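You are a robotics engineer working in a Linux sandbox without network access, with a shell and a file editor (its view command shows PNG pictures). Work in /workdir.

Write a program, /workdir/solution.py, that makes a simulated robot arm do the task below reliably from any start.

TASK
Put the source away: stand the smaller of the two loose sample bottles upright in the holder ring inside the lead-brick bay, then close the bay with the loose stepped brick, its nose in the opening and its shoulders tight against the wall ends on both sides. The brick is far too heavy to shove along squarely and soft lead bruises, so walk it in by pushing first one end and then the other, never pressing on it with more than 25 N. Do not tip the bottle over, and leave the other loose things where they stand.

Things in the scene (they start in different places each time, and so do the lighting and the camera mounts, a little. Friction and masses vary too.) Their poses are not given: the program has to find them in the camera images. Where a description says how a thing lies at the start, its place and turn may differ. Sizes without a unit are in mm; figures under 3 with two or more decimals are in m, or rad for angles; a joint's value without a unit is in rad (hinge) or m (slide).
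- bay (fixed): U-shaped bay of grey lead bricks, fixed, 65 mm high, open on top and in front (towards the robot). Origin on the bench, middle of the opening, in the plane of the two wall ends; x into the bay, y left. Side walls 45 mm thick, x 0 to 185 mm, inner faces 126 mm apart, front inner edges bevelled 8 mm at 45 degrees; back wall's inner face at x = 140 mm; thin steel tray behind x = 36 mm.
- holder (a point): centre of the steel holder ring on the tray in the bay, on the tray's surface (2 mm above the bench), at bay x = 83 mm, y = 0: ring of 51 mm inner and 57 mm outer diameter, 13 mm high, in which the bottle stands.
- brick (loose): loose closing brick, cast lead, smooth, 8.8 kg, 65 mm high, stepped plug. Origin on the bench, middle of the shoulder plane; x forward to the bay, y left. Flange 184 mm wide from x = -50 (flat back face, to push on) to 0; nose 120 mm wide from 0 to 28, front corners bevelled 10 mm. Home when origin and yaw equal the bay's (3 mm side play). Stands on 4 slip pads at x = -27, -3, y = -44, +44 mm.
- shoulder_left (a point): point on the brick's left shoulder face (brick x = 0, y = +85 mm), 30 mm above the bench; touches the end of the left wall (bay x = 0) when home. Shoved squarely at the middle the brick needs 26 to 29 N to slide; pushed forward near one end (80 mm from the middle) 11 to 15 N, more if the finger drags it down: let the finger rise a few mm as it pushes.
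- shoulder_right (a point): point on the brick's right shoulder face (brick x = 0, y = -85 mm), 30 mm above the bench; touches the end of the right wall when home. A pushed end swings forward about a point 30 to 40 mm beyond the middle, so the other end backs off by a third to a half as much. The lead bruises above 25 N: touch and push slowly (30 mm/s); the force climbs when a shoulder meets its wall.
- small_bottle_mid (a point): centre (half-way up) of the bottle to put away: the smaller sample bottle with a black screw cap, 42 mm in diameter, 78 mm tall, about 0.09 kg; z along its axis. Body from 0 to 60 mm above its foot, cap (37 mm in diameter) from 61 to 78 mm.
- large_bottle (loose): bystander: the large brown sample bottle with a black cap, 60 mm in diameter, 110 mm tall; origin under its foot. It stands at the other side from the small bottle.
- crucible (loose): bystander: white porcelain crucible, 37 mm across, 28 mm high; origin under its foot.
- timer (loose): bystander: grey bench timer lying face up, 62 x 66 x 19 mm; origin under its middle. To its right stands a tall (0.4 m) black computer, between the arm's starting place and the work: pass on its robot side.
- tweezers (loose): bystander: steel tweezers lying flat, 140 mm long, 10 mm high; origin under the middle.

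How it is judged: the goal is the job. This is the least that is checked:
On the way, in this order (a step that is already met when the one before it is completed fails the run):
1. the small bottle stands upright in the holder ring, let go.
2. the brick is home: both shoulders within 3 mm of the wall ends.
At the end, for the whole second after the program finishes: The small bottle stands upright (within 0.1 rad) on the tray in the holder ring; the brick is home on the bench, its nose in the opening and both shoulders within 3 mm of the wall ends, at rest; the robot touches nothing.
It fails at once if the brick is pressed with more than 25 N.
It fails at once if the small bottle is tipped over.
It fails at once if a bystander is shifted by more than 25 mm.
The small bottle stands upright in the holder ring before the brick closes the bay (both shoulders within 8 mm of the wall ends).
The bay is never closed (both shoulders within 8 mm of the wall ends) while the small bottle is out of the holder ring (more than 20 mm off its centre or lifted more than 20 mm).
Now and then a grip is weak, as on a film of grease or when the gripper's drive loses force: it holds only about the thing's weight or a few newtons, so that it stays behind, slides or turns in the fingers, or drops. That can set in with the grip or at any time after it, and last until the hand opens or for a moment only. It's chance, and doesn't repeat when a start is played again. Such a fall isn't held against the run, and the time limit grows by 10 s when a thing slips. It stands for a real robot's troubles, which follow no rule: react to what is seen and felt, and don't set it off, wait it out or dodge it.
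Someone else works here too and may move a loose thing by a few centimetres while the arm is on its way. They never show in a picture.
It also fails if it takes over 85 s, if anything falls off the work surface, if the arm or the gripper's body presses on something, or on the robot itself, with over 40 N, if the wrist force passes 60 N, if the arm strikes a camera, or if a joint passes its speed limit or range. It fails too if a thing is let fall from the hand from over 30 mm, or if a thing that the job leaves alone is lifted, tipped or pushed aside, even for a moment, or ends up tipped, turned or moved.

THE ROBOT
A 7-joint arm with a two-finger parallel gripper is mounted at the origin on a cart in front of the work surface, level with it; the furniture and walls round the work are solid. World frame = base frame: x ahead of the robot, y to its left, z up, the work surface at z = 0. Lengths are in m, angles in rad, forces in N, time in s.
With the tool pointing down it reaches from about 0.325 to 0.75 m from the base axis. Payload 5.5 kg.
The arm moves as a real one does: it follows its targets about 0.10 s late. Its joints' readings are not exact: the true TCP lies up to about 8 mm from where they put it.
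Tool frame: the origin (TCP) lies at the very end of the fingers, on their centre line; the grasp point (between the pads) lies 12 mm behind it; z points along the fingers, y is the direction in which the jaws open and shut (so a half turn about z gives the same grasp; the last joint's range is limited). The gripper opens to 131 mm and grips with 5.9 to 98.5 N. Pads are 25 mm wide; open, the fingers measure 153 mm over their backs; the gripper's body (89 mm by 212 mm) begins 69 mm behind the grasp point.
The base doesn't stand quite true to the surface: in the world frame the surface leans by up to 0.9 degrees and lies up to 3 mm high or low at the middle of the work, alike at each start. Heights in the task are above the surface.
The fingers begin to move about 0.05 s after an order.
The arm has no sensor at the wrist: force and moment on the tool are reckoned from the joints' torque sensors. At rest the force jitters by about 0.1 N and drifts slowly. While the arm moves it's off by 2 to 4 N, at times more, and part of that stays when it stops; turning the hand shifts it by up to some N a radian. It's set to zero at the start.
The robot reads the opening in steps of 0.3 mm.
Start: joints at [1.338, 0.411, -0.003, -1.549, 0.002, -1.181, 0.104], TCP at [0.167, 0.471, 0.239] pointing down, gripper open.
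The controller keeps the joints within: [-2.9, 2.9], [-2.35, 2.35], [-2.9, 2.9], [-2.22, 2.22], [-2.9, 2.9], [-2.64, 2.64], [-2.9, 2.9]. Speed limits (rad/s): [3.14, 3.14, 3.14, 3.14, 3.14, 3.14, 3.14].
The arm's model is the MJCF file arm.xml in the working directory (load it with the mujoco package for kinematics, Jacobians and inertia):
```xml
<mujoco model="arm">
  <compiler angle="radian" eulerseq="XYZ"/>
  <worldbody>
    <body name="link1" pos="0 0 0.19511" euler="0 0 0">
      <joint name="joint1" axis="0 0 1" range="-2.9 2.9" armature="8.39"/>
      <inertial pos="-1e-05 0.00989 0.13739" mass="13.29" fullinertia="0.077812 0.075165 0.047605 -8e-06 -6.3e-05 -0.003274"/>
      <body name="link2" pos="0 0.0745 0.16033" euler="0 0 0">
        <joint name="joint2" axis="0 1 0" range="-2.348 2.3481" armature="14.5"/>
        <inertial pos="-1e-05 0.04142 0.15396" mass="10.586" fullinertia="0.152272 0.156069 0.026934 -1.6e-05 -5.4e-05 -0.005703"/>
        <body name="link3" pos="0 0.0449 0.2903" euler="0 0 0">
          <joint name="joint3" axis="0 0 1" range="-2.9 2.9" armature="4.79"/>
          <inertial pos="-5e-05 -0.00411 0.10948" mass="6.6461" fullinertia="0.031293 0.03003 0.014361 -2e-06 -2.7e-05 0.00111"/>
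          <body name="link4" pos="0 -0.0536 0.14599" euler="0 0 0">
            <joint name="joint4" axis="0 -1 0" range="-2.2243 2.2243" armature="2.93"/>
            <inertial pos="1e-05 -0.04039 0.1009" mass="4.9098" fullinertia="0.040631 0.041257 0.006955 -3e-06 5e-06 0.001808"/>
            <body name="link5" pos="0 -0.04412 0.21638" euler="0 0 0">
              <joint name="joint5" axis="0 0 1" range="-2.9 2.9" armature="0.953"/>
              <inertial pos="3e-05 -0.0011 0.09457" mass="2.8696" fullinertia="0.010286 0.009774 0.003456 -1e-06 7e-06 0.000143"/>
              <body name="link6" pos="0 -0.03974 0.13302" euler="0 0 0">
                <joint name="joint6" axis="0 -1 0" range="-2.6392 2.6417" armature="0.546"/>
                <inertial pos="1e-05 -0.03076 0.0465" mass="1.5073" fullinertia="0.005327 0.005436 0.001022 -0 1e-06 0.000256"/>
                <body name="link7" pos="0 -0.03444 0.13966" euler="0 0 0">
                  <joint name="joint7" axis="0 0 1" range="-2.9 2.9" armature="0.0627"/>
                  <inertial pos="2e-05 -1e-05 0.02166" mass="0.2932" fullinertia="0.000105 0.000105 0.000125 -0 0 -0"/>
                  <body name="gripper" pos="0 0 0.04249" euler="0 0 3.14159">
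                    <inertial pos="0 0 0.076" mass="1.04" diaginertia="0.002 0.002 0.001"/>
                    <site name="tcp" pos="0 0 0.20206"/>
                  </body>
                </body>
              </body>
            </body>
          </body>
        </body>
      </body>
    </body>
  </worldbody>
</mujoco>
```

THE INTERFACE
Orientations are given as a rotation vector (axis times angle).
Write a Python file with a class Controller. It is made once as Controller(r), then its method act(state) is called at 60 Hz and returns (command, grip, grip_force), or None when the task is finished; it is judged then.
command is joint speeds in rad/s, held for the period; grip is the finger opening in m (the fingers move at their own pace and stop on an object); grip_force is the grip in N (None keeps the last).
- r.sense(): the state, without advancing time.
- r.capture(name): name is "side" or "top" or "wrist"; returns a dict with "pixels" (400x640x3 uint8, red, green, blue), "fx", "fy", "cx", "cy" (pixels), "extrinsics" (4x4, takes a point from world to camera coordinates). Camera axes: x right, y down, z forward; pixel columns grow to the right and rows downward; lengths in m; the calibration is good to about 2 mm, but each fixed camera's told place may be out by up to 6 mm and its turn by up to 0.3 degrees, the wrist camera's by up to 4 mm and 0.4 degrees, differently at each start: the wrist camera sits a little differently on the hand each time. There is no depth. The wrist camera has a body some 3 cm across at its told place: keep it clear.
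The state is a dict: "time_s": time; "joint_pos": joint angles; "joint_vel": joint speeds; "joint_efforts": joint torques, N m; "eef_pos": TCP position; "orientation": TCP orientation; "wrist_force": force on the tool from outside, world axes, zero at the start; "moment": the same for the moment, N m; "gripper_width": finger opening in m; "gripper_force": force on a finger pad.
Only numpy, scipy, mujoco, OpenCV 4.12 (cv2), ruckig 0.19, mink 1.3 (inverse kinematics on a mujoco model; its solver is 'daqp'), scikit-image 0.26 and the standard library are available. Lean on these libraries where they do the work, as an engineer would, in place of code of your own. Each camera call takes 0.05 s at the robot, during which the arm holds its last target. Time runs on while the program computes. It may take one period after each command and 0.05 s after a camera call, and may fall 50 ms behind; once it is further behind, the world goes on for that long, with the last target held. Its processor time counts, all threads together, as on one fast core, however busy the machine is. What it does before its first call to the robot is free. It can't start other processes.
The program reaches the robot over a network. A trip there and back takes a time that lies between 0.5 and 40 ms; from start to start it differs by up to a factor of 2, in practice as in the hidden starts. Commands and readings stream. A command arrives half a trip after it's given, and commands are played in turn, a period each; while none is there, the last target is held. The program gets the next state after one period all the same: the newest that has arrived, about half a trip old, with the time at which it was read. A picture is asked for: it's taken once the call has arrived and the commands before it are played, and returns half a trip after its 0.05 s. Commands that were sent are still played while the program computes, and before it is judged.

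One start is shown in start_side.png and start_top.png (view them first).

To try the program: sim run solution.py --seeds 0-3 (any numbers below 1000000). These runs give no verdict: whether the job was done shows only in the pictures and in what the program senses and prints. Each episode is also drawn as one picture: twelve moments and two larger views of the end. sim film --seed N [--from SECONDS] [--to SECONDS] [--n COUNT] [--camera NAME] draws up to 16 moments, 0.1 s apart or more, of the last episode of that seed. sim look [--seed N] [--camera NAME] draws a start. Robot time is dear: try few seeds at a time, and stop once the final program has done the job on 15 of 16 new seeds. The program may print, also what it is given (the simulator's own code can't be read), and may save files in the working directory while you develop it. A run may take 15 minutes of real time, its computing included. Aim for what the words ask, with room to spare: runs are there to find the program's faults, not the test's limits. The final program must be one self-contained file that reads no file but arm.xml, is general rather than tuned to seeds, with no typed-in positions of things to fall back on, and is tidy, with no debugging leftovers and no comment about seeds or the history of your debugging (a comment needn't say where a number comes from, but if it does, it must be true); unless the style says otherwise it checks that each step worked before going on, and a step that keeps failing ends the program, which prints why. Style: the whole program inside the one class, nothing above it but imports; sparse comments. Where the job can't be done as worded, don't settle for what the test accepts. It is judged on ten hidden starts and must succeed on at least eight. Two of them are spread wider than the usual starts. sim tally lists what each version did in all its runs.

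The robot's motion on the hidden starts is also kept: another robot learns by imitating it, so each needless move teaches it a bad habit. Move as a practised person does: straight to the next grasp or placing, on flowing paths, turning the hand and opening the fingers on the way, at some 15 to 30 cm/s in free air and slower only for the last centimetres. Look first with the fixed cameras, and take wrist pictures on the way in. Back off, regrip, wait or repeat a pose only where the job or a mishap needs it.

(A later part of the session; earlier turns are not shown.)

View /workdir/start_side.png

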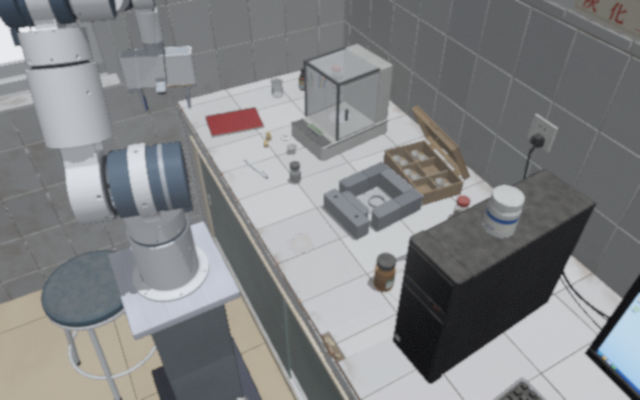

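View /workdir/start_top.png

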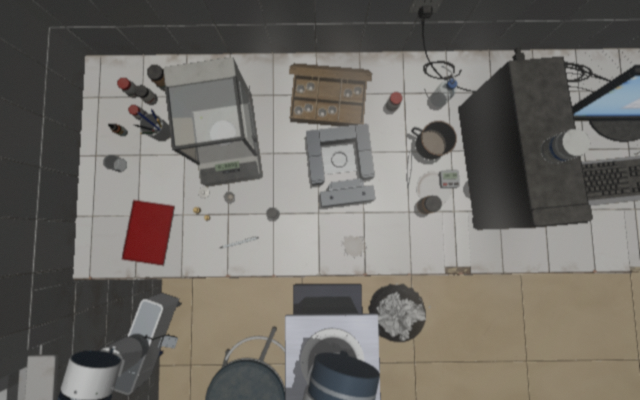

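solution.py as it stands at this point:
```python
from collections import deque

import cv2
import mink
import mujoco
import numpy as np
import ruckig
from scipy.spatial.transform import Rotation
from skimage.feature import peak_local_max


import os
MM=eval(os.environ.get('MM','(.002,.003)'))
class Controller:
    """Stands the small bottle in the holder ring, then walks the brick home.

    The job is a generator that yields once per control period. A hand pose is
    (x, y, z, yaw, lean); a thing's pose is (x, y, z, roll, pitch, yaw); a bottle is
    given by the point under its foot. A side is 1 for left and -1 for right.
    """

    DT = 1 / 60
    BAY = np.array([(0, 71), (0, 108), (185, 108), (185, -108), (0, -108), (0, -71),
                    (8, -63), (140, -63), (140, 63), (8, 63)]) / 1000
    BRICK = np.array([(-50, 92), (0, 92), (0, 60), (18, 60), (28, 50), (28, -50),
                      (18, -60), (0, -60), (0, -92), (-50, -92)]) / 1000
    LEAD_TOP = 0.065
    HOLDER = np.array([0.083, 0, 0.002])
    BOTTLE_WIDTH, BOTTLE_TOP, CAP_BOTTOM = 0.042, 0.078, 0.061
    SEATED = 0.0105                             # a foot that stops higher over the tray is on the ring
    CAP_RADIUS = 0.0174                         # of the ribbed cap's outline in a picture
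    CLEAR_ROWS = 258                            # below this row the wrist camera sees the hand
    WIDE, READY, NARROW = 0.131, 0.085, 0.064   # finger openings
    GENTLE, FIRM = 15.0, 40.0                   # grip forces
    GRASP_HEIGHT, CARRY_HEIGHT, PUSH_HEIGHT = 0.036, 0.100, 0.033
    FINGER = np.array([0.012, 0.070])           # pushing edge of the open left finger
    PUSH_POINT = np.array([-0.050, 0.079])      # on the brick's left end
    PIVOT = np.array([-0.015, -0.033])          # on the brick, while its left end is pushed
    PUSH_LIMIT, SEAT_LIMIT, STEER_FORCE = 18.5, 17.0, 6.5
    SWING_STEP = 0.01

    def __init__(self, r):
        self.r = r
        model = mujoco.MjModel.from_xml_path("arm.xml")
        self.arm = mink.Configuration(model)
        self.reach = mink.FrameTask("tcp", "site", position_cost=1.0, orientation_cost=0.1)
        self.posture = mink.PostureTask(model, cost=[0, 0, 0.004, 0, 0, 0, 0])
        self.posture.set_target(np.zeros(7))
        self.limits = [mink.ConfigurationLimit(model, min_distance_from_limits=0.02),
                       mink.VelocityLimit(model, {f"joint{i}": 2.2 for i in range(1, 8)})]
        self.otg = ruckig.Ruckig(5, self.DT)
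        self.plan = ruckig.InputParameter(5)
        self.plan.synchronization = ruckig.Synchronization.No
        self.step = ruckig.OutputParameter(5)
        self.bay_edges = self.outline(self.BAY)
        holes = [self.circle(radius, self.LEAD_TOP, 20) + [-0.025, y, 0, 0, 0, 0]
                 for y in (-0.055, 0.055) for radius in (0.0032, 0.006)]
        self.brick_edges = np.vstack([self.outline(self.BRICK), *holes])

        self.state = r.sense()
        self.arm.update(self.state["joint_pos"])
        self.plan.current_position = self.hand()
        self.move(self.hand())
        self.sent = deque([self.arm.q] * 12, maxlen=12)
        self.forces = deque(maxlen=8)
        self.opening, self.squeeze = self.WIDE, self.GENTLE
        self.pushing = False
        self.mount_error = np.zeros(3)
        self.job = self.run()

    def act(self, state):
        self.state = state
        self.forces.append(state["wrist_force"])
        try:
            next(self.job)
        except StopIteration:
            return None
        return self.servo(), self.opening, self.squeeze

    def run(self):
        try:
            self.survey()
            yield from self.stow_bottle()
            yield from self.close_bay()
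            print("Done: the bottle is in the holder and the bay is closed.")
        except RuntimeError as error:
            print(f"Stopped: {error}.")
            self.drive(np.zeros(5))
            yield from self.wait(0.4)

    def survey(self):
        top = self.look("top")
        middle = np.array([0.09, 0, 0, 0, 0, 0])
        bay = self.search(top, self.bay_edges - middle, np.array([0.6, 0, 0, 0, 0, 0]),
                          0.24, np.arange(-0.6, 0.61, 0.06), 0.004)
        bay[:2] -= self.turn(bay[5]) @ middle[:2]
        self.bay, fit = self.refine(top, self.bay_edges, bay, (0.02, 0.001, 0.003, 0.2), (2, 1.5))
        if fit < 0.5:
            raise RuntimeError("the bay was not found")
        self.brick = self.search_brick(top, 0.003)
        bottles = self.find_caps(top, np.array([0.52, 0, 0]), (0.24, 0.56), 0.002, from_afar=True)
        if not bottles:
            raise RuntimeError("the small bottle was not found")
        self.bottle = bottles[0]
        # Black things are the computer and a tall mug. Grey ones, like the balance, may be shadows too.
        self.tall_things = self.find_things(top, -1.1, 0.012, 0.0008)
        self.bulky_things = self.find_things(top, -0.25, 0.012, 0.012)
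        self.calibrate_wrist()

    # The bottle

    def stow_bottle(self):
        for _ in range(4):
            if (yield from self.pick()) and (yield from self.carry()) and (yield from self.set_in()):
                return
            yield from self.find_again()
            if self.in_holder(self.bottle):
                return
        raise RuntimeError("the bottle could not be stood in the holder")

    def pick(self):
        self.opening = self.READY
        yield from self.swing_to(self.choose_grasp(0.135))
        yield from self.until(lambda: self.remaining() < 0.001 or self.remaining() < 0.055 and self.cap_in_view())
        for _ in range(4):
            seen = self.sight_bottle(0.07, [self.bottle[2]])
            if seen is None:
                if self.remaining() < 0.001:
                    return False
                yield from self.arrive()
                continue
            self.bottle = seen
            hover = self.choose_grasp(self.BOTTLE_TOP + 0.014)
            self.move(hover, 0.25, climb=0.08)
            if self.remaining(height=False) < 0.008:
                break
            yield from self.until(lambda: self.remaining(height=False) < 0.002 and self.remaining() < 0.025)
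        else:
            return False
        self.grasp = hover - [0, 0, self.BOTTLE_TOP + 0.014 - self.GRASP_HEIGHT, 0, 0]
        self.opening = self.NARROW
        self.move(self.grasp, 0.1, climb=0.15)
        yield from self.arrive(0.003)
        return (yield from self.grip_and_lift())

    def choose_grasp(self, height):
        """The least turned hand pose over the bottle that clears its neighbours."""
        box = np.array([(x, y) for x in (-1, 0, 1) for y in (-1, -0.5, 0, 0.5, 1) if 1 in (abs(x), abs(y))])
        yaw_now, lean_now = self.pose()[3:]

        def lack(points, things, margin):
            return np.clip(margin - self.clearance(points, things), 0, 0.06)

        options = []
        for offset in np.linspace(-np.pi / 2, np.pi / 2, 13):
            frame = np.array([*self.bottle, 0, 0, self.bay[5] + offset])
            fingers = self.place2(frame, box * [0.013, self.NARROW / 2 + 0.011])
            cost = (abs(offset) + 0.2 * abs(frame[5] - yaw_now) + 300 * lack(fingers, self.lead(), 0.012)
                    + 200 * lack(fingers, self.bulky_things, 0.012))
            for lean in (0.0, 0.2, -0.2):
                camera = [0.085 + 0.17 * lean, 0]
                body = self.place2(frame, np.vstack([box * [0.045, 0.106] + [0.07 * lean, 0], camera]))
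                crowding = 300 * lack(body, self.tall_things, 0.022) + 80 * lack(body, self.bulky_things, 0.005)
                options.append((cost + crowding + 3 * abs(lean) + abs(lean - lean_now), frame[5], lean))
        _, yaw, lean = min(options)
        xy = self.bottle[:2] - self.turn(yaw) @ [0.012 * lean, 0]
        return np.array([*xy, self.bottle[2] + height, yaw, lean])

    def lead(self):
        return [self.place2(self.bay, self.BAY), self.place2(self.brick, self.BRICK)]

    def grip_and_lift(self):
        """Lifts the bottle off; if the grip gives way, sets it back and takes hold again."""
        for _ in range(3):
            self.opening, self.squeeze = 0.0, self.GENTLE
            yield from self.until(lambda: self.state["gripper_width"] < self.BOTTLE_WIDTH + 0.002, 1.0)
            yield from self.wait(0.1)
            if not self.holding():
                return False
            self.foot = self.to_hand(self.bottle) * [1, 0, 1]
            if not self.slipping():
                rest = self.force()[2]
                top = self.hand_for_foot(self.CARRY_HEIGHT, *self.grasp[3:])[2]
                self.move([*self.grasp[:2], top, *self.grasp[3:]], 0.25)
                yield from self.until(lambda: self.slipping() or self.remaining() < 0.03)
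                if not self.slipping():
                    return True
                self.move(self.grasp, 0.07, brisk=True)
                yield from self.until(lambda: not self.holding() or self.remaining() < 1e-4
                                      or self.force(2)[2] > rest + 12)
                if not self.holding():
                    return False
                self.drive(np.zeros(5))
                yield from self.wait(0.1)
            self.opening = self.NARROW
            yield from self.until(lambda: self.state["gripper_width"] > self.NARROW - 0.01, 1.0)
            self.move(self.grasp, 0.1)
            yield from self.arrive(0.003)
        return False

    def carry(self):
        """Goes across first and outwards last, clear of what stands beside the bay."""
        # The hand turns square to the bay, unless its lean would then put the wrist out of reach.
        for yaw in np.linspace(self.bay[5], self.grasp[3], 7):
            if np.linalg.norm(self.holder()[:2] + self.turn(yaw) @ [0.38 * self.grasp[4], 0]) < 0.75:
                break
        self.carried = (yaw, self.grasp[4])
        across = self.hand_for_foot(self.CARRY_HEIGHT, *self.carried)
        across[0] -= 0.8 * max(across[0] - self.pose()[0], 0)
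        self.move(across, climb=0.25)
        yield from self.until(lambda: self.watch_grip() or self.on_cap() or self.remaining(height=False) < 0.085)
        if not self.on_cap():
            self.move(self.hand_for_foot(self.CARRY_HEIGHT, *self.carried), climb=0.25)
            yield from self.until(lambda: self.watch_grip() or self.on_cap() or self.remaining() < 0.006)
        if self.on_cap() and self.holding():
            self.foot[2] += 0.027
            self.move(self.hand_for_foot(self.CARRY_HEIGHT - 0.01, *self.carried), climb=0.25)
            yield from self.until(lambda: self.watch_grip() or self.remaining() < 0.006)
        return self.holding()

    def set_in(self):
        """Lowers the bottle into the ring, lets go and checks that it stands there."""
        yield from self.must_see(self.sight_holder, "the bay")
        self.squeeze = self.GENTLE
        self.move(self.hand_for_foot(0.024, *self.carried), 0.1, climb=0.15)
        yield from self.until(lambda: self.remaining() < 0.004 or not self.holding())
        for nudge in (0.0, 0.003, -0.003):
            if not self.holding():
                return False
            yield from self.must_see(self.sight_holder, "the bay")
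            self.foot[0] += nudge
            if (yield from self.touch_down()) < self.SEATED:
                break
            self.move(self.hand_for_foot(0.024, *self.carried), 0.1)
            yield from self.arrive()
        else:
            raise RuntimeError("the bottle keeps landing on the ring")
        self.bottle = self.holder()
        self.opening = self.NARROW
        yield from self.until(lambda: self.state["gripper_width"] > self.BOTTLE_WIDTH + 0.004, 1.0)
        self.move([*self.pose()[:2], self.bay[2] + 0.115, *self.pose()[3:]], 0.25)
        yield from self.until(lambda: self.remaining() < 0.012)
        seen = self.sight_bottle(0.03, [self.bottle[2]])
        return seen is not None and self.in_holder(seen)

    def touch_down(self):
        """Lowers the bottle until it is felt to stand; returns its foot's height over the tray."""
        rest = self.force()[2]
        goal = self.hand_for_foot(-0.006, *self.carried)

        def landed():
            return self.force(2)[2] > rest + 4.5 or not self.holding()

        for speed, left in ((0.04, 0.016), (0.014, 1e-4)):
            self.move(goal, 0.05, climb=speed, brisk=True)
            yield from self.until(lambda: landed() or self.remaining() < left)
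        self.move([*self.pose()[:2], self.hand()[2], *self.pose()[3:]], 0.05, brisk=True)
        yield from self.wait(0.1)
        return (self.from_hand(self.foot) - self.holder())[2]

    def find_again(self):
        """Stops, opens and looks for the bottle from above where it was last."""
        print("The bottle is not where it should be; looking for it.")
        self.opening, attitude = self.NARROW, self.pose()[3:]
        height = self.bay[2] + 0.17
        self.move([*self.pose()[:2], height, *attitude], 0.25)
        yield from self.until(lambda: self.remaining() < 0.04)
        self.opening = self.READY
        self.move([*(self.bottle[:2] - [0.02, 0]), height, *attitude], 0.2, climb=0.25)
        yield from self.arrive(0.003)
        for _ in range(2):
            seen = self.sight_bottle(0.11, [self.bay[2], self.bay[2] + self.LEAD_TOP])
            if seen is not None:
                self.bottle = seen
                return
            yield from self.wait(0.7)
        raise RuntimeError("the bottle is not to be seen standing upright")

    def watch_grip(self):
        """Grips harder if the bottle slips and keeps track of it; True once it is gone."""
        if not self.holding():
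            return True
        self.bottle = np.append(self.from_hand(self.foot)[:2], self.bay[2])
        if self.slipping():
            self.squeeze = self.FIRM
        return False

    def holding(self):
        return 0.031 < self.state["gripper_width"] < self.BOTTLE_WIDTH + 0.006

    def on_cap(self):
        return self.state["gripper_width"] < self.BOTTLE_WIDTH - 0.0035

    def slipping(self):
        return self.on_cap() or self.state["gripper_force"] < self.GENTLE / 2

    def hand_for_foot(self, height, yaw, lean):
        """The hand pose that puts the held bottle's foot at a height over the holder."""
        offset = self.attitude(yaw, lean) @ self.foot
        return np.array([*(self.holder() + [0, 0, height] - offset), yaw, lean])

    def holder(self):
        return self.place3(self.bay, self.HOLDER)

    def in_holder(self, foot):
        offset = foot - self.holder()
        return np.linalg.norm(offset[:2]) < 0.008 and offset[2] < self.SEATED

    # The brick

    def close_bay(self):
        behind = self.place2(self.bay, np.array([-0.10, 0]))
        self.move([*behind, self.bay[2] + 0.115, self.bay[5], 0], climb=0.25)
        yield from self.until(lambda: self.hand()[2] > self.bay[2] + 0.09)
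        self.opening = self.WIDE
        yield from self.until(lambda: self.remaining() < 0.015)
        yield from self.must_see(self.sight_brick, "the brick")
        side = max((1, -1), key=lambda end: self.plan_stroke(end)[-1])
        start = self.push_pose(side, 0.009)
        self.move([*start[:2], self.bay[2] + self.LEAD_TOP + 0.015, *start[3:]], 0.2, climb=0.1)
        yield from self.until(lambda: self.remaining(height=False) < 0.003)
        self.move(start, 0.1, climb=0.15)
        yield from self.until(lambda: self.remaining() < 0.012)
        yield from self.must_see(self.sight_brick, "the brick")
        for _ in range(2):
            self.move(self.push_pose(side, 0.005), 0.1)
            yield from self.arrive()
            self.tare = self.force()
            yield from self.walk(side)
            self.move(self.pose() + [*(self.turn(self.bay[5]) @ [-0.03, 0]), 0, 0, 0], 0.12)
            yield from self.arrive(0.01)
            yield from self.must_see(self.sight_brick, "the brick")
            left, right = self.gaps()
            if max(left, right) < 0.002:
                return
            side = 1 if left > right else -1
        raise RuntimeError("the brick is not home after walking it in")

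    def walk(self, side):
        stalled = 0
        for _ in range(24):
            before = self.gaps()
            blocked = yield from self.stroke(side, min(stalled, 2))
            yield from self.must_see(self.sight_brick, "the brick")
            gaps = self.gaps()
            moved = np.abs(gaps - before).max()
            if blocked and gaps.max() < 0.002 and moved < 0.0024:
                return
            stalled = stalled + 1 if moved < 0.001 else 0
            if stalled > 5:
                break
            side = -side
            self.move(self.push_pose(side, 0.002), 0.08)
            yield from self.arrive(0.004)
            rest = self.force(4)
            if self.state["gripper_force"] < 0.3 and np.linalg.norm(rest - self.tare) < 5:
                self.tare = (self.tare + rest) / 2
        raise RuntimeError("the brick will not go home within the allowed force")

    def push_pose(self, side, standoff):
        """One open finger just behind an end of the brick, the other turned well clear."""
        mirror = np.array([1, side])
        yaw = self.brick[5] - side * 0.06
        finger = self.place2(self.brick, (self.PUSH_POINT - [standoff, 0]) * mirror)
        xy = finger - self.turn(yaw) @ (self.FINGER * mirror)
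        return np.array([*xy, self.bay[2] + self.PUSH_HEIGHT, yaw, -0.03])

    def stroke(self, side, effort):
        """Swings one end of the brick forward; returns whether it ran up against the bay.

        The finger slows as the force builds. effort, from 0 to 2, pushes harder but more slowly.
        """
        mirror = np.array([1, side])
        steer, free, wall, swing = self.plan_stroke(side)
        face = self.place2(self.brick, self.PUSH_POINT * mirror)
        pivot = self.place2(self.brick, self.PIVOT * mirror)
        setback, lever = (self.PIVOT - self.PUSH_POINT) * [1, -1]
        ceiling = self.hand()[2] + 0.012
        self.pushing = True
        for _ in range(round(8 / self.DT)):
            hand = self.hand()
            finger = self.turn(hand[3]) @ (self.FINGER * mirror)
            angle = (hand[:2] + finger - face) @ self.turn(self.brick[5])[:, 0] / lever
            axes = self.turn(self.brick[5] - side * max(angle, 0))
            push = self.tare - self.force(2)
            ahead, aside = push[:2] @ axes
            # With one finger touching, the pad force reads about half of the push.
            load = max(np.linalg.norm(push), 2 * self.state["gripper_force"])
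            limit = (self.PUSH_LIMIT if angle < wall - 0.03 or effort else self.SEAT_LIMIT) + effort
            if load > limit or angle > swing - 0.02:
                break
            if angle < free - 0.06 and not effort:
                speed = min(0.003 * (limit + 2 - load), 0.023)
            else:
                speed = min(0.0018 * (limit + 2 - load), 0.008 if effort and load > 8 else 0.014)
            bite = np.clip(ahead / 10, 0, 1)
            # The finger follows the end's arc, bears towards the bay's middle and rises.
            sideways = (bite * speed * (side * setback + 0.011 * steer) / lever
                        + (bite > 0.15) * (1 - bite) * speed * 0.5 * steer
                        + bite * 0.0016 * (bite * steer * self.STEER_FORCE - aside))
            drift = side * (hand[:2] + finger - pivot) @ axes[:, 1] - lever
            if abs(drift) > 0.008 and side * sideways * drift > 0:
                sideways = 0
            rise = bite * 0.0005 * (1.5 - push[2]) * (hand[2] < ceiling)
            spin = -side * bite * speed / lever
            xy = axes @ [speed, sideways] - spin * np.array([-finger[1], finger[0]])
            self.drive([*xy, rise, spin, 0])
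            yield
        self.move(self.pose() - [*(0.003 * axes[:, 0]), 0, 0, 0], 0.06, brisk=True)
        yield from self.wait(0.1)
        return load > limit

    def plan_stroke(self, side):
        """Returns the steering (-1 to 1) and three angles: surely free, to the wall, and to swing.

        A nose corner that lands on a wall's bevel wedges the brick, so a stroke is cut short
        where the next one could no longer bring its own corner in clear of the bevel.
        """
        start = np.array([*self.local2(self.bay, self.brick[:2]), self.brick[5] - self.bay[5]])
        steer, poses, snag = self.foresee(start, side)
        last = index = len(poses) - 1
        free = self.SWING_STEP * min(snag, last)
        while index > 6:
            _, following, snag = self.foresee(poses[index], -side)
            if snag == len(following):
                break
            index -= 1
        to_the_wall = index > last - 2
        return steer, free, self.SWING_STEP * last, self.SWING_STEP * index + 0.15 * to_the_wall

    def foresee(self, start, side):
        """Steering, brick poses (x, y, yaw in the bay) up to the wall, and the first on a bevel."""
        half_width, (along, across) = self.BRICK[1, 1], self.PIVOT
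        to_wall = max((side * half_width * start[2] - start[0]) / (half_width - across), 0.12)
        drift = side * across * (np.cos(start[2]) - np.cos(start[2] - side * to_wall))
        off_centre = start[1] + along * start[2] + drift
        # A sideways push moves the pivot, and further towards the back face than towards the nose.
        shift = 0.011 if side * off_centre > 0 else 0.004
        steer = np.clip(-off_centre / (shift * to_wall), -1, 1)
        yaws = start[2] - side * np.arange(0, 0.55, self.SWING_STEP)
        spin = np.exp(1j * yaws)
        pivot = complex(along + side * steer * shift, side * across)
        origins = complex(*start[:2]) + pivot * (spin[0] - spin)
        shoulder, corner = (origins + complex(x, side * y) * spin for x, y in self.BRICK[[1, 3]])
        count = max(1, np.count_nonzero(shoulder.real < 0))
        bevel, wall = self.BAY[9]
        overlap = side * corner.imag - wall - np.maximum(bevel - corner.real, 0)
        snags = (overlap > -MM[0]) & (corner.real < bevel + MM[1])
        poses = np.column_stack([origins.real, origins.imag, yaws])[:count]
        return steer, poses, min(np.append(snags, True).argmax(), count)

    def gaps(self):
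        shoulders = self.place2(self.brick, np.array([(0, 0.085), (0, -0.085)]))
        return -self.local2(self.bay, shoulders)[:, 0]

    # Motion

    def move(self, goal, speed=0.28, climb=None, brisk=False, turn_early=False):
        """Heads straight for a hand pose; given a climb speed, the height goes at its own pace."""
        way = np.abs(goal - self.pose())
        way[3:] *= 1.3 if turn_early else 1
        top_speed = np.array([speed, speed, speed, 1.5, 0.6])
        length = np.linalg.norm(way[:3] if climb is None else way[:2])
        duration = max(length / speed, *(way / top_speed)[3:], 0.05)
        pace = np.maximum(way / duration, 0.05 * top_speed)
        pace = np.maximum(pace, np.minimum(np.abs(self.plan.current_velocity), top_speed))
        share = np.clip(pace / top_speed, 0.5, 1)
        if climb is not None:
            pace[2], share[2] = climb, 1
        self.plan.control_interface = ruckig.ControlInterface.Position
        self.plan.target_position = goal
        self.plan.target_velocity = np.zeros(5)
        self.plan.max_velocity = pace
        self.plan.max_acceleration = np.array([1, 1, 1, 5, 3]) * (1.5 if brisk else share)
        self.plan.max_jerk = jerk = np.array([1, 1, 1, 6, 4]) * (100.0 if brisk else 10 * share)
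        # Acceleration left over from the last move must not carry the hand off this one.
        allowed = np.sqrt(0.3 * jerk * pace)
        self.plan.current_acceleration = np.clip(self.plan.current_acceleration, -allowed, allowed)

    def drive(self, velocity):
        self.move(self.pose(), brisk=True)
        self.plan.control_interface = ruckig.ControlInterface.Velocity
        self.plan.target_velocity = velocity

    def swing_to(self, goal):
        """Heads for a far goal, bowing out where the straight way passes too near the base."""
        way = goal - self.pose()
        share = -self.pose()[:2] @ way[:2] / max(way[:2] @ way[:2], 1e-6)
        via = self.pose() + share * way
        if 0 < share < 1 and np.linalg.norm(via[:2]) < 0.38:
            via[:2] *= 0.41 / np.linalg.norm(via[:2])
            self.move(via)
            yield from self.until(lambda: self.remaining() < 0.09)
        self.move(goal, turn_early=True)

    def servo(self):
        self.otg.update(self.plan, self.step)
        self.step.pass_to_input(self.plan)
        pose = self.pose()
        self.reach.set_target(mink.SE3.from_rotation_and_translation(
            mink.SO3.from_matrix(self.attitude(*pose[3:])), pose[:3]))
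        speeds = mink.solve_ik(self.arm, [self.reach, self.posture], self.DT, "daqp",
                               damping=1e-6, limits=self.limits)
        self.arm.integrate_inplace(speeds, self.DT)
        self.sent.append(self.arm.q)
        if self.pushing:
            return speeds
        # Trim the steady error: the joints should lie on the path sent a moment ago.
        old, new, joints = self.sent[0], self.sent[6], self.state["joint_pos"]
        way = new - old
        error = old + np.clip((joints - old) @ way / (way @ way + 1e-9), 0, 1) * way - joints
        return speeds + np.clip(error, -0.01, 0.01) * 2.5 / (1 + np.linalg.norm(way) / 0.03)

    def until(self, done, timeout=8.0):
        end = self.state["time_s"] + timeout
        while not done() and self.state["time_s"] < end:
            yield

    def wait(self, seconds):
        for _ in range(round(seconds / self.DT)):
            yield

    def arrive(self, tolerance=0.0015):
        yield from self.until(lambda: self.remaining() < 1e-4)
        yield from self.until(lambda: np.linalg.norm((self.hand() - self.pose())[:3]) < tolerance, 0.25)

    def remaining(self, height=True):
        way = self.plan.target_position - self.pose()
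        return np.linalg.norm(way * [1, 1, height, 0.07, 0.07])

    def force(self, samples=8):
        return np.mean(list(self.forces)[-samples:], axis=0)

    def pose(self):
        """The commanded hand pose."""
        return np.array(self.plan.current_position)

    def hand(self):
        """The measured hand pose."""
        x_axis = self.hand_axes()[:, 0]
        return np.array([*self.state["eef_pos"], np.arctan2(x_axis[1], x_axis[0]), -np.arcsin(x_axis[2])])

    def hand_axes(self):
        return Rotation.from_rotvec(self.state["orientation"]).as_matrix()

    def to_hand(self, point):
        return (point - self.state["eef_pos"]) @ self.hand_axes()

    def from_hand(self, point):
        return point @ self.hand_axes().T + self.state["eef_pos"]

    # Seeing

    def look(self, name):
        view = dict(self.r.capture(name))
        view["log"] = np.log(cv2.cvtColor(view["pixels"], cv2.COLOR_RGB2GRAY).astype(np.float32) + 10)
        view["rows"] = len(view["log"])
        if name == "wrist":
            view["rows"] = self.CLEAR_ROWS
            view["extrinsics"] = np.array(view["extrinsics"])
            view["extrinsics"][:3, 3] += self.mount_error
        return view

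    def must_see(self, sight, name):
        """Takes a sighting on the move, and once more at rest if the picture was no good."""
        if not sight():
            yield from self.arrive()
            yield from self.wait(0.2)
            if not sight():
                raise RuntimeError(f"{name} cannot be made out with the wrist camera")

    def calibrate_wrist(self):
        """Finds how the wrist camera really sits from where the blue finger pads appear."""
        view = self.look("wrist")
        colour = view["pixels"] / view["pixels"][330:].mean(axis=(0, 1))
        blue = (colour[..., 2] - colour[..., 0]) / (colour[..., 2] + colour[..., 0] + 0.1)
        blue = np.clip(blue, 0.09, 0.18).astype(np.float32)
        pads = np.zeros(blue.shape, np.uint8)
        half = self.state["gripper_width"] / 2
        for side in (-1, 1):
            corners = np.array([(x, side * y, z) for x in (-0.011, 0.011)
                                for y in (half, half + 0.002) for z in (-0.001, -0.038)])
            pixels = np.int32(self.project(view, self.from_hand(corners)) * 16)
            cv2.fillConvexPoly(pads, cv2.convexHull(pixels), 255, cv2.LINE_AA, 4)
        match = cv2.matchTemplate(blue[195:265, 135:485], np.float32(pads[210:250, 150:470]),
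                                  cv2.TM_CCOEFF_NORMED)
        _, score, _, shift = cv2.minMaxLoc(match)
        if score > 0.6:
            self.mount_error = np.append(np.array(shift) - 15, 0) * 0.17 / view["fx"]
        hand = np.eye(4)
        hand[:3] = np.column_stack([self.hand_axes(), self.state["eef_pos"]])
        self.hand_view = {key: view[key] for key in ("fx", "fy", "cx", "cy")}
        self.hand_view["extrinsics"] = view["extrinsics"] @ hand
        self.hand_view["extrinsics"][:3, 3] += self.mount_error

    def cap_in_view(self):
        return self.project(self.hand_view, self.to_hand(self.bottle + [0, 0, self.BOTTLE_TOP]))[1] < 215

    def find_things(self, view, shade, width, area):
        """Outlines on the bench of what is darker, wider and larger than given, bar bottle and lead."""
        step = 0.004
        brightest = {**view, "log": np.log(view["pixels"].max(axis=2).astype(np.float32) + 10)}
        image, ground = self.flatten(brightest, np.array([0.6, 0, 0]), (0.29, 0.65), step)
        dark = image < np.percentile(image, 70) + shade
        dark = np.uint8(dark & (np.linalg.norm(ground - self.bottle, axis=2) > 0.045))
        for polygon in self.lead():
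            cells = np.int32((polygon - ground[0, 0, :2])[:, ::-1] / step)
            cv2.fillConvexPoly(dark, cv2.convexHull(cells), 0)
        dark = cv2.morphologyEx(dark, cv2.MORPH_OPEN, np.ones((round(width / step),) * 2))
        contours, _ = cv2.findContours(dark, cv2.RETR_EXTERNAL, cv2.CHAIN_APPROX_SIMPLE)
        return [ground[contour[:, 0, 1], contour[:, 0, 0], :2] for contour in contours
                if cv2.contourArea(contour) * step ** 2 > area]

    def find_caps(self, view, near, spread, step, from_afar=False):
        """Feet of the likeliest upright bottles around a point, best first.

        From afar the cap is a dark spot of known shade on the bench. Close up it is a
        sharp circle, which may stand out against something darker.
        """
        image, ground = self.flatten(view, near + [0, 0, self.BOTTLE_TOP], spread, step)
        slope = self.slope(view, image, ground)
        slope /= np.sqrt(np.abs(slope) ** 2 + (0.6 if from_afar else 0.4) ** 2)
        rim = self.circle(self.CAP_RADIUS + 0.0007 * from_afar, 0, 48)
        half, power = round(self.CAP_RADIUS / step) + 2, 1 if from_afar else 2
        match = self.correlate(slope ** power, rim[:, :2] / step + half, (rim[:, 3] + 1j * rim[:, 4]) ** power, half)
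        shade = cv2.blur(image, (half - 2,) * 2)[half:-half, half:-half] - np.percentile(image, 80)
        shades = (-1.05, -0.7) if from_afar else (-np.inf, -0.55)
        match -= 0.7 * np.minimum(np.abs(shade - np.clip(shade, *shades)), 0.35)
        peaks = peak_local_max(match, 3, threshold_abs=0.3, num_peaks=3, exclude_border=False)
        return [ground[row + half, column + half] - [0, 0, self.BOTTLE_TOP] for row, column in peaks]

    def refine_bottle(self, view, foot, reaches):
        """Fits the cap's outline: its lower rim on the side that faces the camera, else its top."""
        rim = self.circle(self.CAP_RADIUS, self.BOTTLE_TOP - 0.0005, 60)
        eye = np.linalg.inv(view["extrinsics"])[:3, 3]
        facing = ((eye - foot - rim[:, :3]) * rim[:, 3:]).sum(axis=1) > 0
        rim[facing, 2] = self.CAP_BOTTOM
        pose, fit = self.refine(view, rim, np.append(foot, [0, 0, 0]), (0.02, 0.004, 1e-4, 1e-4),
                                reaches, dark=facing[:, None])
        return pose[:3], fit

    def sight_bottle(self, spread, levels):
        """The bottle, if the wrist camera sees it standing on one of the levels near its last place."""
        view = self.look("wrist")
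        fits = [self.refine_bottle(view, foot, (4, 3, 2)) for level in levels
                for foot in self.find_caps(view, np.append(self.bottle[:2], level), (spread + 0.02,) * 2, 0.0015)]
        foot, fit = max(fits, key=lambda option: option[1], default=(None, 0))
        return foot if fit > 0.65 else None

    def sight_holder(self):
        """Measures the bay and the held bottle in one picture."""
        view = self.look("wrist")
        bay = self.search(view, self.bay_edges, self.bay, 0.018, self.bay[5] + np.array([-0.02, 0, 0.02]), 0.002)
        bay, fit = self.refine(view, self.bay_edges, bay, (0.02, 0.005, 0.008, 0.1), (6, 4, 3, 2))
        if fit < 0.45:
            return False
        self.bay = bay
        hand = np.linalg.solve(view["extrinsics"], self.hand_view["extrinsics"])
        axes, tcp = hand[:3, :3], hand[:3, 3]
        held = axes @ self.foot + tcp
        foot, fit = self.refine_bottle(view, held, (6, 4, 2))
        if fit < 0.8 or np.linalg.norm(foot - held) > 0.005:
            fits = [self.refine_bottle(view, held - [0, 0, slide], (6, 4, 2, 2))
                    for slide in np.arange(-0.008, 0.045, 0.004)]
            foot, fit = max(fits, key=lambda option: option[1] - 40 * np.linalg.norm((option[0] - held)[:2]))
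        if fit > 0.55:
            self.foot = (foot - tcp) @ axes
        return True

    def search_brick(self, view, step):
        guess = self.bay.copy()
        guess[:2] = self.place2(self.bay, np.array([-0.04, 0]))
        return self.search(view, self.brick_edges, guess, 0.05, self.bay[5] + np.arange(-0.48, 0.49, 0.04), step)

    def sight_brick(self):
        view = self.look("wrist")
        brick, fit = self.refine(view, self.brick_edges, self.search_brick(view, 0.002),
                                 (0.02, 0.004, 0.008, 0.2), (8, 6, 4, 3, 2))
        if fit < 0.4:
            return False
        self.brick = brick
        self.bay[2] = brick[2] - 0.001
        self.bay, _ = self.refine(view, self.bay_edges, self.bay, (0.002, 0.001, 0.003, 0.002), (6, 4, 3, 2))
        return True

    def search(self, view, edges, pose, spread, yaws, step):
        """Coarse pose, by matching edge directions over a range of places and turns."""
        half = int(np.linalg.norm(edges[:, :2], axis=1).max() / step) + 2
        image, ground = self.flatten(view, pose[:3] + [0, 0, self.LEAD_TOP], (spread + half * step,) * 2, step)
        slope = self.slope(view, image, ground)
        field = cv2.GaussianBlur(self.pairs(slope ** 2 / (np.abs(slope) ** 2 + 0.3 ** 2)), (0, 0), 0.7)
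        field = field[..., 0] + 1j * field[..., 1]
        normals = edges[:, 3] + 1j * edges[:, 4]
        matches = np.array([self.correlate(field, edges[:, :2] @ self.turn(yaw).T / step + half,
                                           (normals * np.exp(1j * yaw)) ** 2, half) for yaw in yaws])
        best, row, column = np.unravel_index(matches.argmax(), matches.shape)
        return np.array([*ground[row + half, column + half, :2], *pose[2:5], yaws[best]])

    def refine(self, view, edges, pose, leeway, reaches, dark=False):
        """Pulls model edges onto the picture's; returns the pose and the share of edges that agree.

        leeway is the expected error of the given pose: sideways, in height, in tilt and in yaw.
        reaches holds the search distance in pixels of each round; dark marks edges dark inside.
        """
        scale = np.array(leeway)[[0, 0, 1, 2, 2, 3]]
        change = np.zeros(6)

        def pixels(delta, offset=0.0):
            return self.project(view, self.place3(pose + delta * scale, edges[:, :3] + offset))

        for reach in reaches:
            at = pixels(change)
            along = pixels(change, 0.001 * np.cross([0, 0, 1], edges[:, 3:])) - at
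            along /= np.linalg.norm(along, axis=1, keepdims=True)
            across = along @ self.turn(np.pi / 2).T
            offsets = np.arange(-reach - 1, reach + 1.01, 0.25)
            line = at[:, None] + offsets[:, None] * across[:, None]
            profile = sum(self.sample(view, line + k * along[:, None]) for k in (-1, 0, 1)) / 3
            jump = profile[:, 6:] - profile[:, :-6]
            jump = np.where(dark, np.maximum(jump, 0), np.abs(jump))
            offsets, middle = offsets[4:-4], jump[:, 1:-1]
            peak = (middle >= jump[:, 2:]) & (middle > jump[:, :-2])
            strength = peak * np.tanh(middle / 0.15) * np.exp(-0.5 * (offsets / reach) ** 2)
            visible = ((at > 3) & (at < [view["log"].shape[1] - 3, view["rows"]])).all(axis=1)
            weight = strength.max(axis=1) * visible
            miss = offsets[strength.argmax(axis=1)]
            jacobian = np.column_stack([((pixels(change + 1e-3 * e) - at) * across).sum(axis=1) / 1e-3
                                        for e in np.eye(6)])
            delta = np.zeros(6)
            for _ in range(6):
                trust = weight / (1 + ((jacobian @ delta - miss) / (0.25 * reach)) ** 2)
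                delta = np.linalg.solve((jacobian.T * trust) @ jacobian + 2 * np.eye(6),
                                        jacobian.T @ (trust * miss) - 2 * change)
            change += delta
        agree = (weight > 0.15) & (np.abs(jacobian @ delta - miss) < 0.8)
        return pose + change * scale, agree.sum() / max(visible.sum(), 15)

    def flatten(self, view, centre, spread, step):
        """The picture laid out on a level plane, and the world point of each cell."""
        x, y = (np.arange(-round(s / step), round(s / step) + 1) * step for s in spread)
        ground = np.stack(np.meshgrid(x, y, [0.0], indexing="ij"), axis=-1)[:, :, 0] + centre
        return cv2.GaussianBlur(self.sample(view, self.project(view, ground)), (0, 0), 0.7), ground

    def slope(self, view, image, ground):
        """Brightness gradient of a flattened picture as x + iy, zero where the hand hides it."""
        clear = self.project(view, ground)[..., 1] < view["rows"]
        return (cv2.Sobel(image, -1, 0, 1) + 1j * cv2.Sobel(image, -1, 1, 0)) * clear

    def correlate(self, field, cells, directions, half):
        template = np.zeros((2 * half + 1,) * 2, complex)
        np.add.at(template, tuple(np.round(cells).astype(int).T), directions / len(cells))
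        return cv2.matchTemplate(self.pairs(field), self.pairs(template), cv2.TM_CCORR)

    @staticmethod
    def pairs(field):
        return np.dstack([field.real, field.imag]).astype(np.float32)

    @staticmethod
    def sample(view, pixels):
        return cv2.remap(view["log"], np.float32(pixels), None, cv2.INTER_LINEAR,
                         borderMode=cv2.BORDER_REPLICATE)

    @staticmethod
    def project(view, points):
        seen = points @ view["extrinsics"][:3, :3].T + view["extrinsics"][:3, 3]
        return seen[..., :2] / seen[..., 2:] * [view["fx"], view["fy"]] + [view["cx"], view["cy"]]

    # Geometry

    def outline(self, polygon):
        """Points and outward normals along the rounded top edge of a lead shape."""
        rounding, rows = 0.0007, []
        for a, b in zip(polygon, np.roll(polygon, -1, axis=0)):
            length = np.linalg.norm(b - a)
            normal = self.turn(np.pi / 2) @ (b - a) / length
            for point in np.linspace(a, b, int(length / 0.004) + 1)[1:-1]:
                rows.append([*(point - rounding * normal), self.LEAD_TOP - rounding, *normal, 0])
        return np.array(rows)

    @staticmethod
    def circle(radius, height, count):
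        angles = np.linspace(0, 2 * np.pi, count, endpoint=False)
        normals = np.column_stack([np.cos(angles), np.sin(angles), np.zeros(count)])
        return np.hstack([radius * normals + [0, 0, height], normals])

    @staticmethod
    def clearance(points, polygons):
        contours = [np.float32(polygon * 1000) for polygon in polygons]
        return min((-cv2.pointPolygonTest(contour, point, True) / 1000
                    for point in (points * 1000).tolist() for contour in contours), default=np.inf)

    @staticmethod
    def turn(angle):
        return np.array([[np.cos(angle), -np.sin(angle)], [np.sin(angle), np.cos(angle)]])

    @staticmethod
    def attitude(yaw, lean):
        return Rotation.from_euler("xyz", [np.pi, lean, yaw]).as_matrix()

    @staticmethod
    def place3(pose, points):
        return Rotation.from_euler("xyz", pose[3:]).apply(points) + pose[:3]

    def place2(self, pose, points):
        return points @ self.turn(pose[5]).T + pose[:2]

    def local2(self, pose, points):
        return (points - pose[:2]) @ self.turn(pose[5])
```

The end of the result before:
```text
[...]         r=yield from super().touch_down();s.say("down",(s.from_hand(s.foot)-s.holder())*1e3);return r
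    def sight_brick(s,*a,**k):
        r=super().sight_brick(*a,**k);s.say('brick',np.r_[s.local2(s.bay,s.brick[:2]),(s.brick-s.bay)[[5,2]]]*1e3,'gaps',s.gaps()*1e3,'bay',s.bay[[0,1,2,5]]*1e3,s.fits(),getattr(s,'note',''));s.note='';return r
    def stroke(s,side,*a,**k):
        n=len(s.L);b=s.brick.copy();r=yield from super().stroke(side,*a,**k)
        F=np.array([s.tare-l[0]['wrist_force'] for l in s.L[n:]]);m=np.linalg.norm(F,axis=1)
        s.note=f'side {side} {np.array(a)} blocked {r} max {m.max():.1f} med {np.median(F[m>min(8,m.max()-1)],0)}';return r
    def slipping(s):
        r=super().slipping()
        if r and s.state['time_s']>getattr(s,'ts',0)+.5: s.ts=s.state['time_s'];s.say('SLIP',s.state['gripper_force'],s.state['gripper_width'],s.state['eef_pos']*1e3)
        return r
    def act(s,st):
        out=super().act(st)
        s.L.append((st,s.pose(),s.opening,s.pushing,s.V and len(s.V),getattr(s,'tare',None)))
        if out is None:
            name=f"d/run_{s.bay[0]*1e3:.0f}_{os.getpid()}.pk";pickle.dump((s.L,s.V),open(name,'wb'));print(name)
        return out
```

```bash
cd /workdir && python - <<'E'
s=open('solution.py').read()
s=s.replace("import os\nMM=eval(os.environ.get('MM','(.002,.003)'))\n","")
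s=s.replace("(overlap > -MM[0]) & (corner.real < bevel + MM[1])","(overlap > -0.0015) & (corner.real < bevel + 0.003)")
s=s.replace("self.find_things(top, -1.1,","self.find_things(top, -1.0,")
open('solution.py','w').write(s)
E
head -14 solution.py; tail -22 solution.py; cat obs.py; python obs.py
```

View /workdir/pics/m.png

```text
from collections import deque

import cv2
import mink
import mujoco
import numpy as np
import ruckig
from scipy.spatial.transform import Rotation
from skimage.feature import peak_local_max


class Controller:
    """Stands the small bottle in the holder ring, then walks the brick home.

    def clearance(points, polygons):
        contours = [np.float32(polygon * 1000) for polygon in polygons]
        return min((-cv2.pointPolygonTest(contour, point, True) / 1000
                    for point in (points * 1000).tolist() for contour in contours), default=np.inf)

    @staticmethod
    def turn(angle):
        return np.array([[np.cos(angle), -np.sin(angle)], [np.sin(angle), np.cos(angle)]])

    @staticmethod
    def attitude(yaw, lean):
        return Rotation.from_euler("xyz", [np.pi, lean, yaw]).as_matrix()

    @staticmethod
    def place3(pose, points):
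        return Rotation.from_euler("xyz", pose[3:]).apply(points) + pose[:3]

    def place2(self, pose, points):
        return points @ self.turn(pose[5]).T + pose[:2]

    def local2(self, pose, points):
        return (points - pose[:2]) @ self.turn(pose[5])
import pickle,numpy as np,cv2,glob,time
from solution import Controller
from rect import rect
class R:
    def __init__(s,f,top=None):
        s.st,s.c=pickle.load(open(f,'rb'))
        if top: s.c['top']=top
    def sense(s): return s.st
    def capture(s,n): return s.c[n]
rs=[R(f'd/start{i}.pk') for i in range(13)]+[R('d/start0.pk',pickle.load(open(f,'rb'))[1][0]['view']) for f in glob.glob('d/run_*.pk') if int(f[:-3].split('_')[-1])>12300][:11]
ims=[]
for r in rs:
    c=Controller(r);c.survey();t=time.time();g=c.choose_grasp(.1);t=time.time()-t;s=.0026
    im=rect(r.c['top'],0,.3,.9,-.6,.6,s);px=lambda p:np.int32(np.c_[(.6-p[:,1])/s,(.9-p[:,0])/s])
    cv2.polylines(im,[px(p) for p in c.bulky_things],True,(0,255,0));cv2.polylines(im,[px(p) for p in c.tall_things],True,(255,0,255))
    fr=np.r_[c.bottle,0,0,g[3]];cv2.polylines(im,[px(c.place2(fr,np.array([(-.045,.106),(.045,.106),(.085+.1*g[4],0),(.045,-.106),(-.045,-.106)])+[.07*g[4],0]))],True,(255,0,0))
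    cv2.putText(im,f'{g[3]-c.bay[5]:.2f} {g[4]} {t:.3f}',(150,220),0,.6,(0,0,0),2);ims.append(im)
cv2.imwrite('pics/m.png',np.vstack([np.hstack(ims[i:i+4]) for i in range(0,24,4)]))
```

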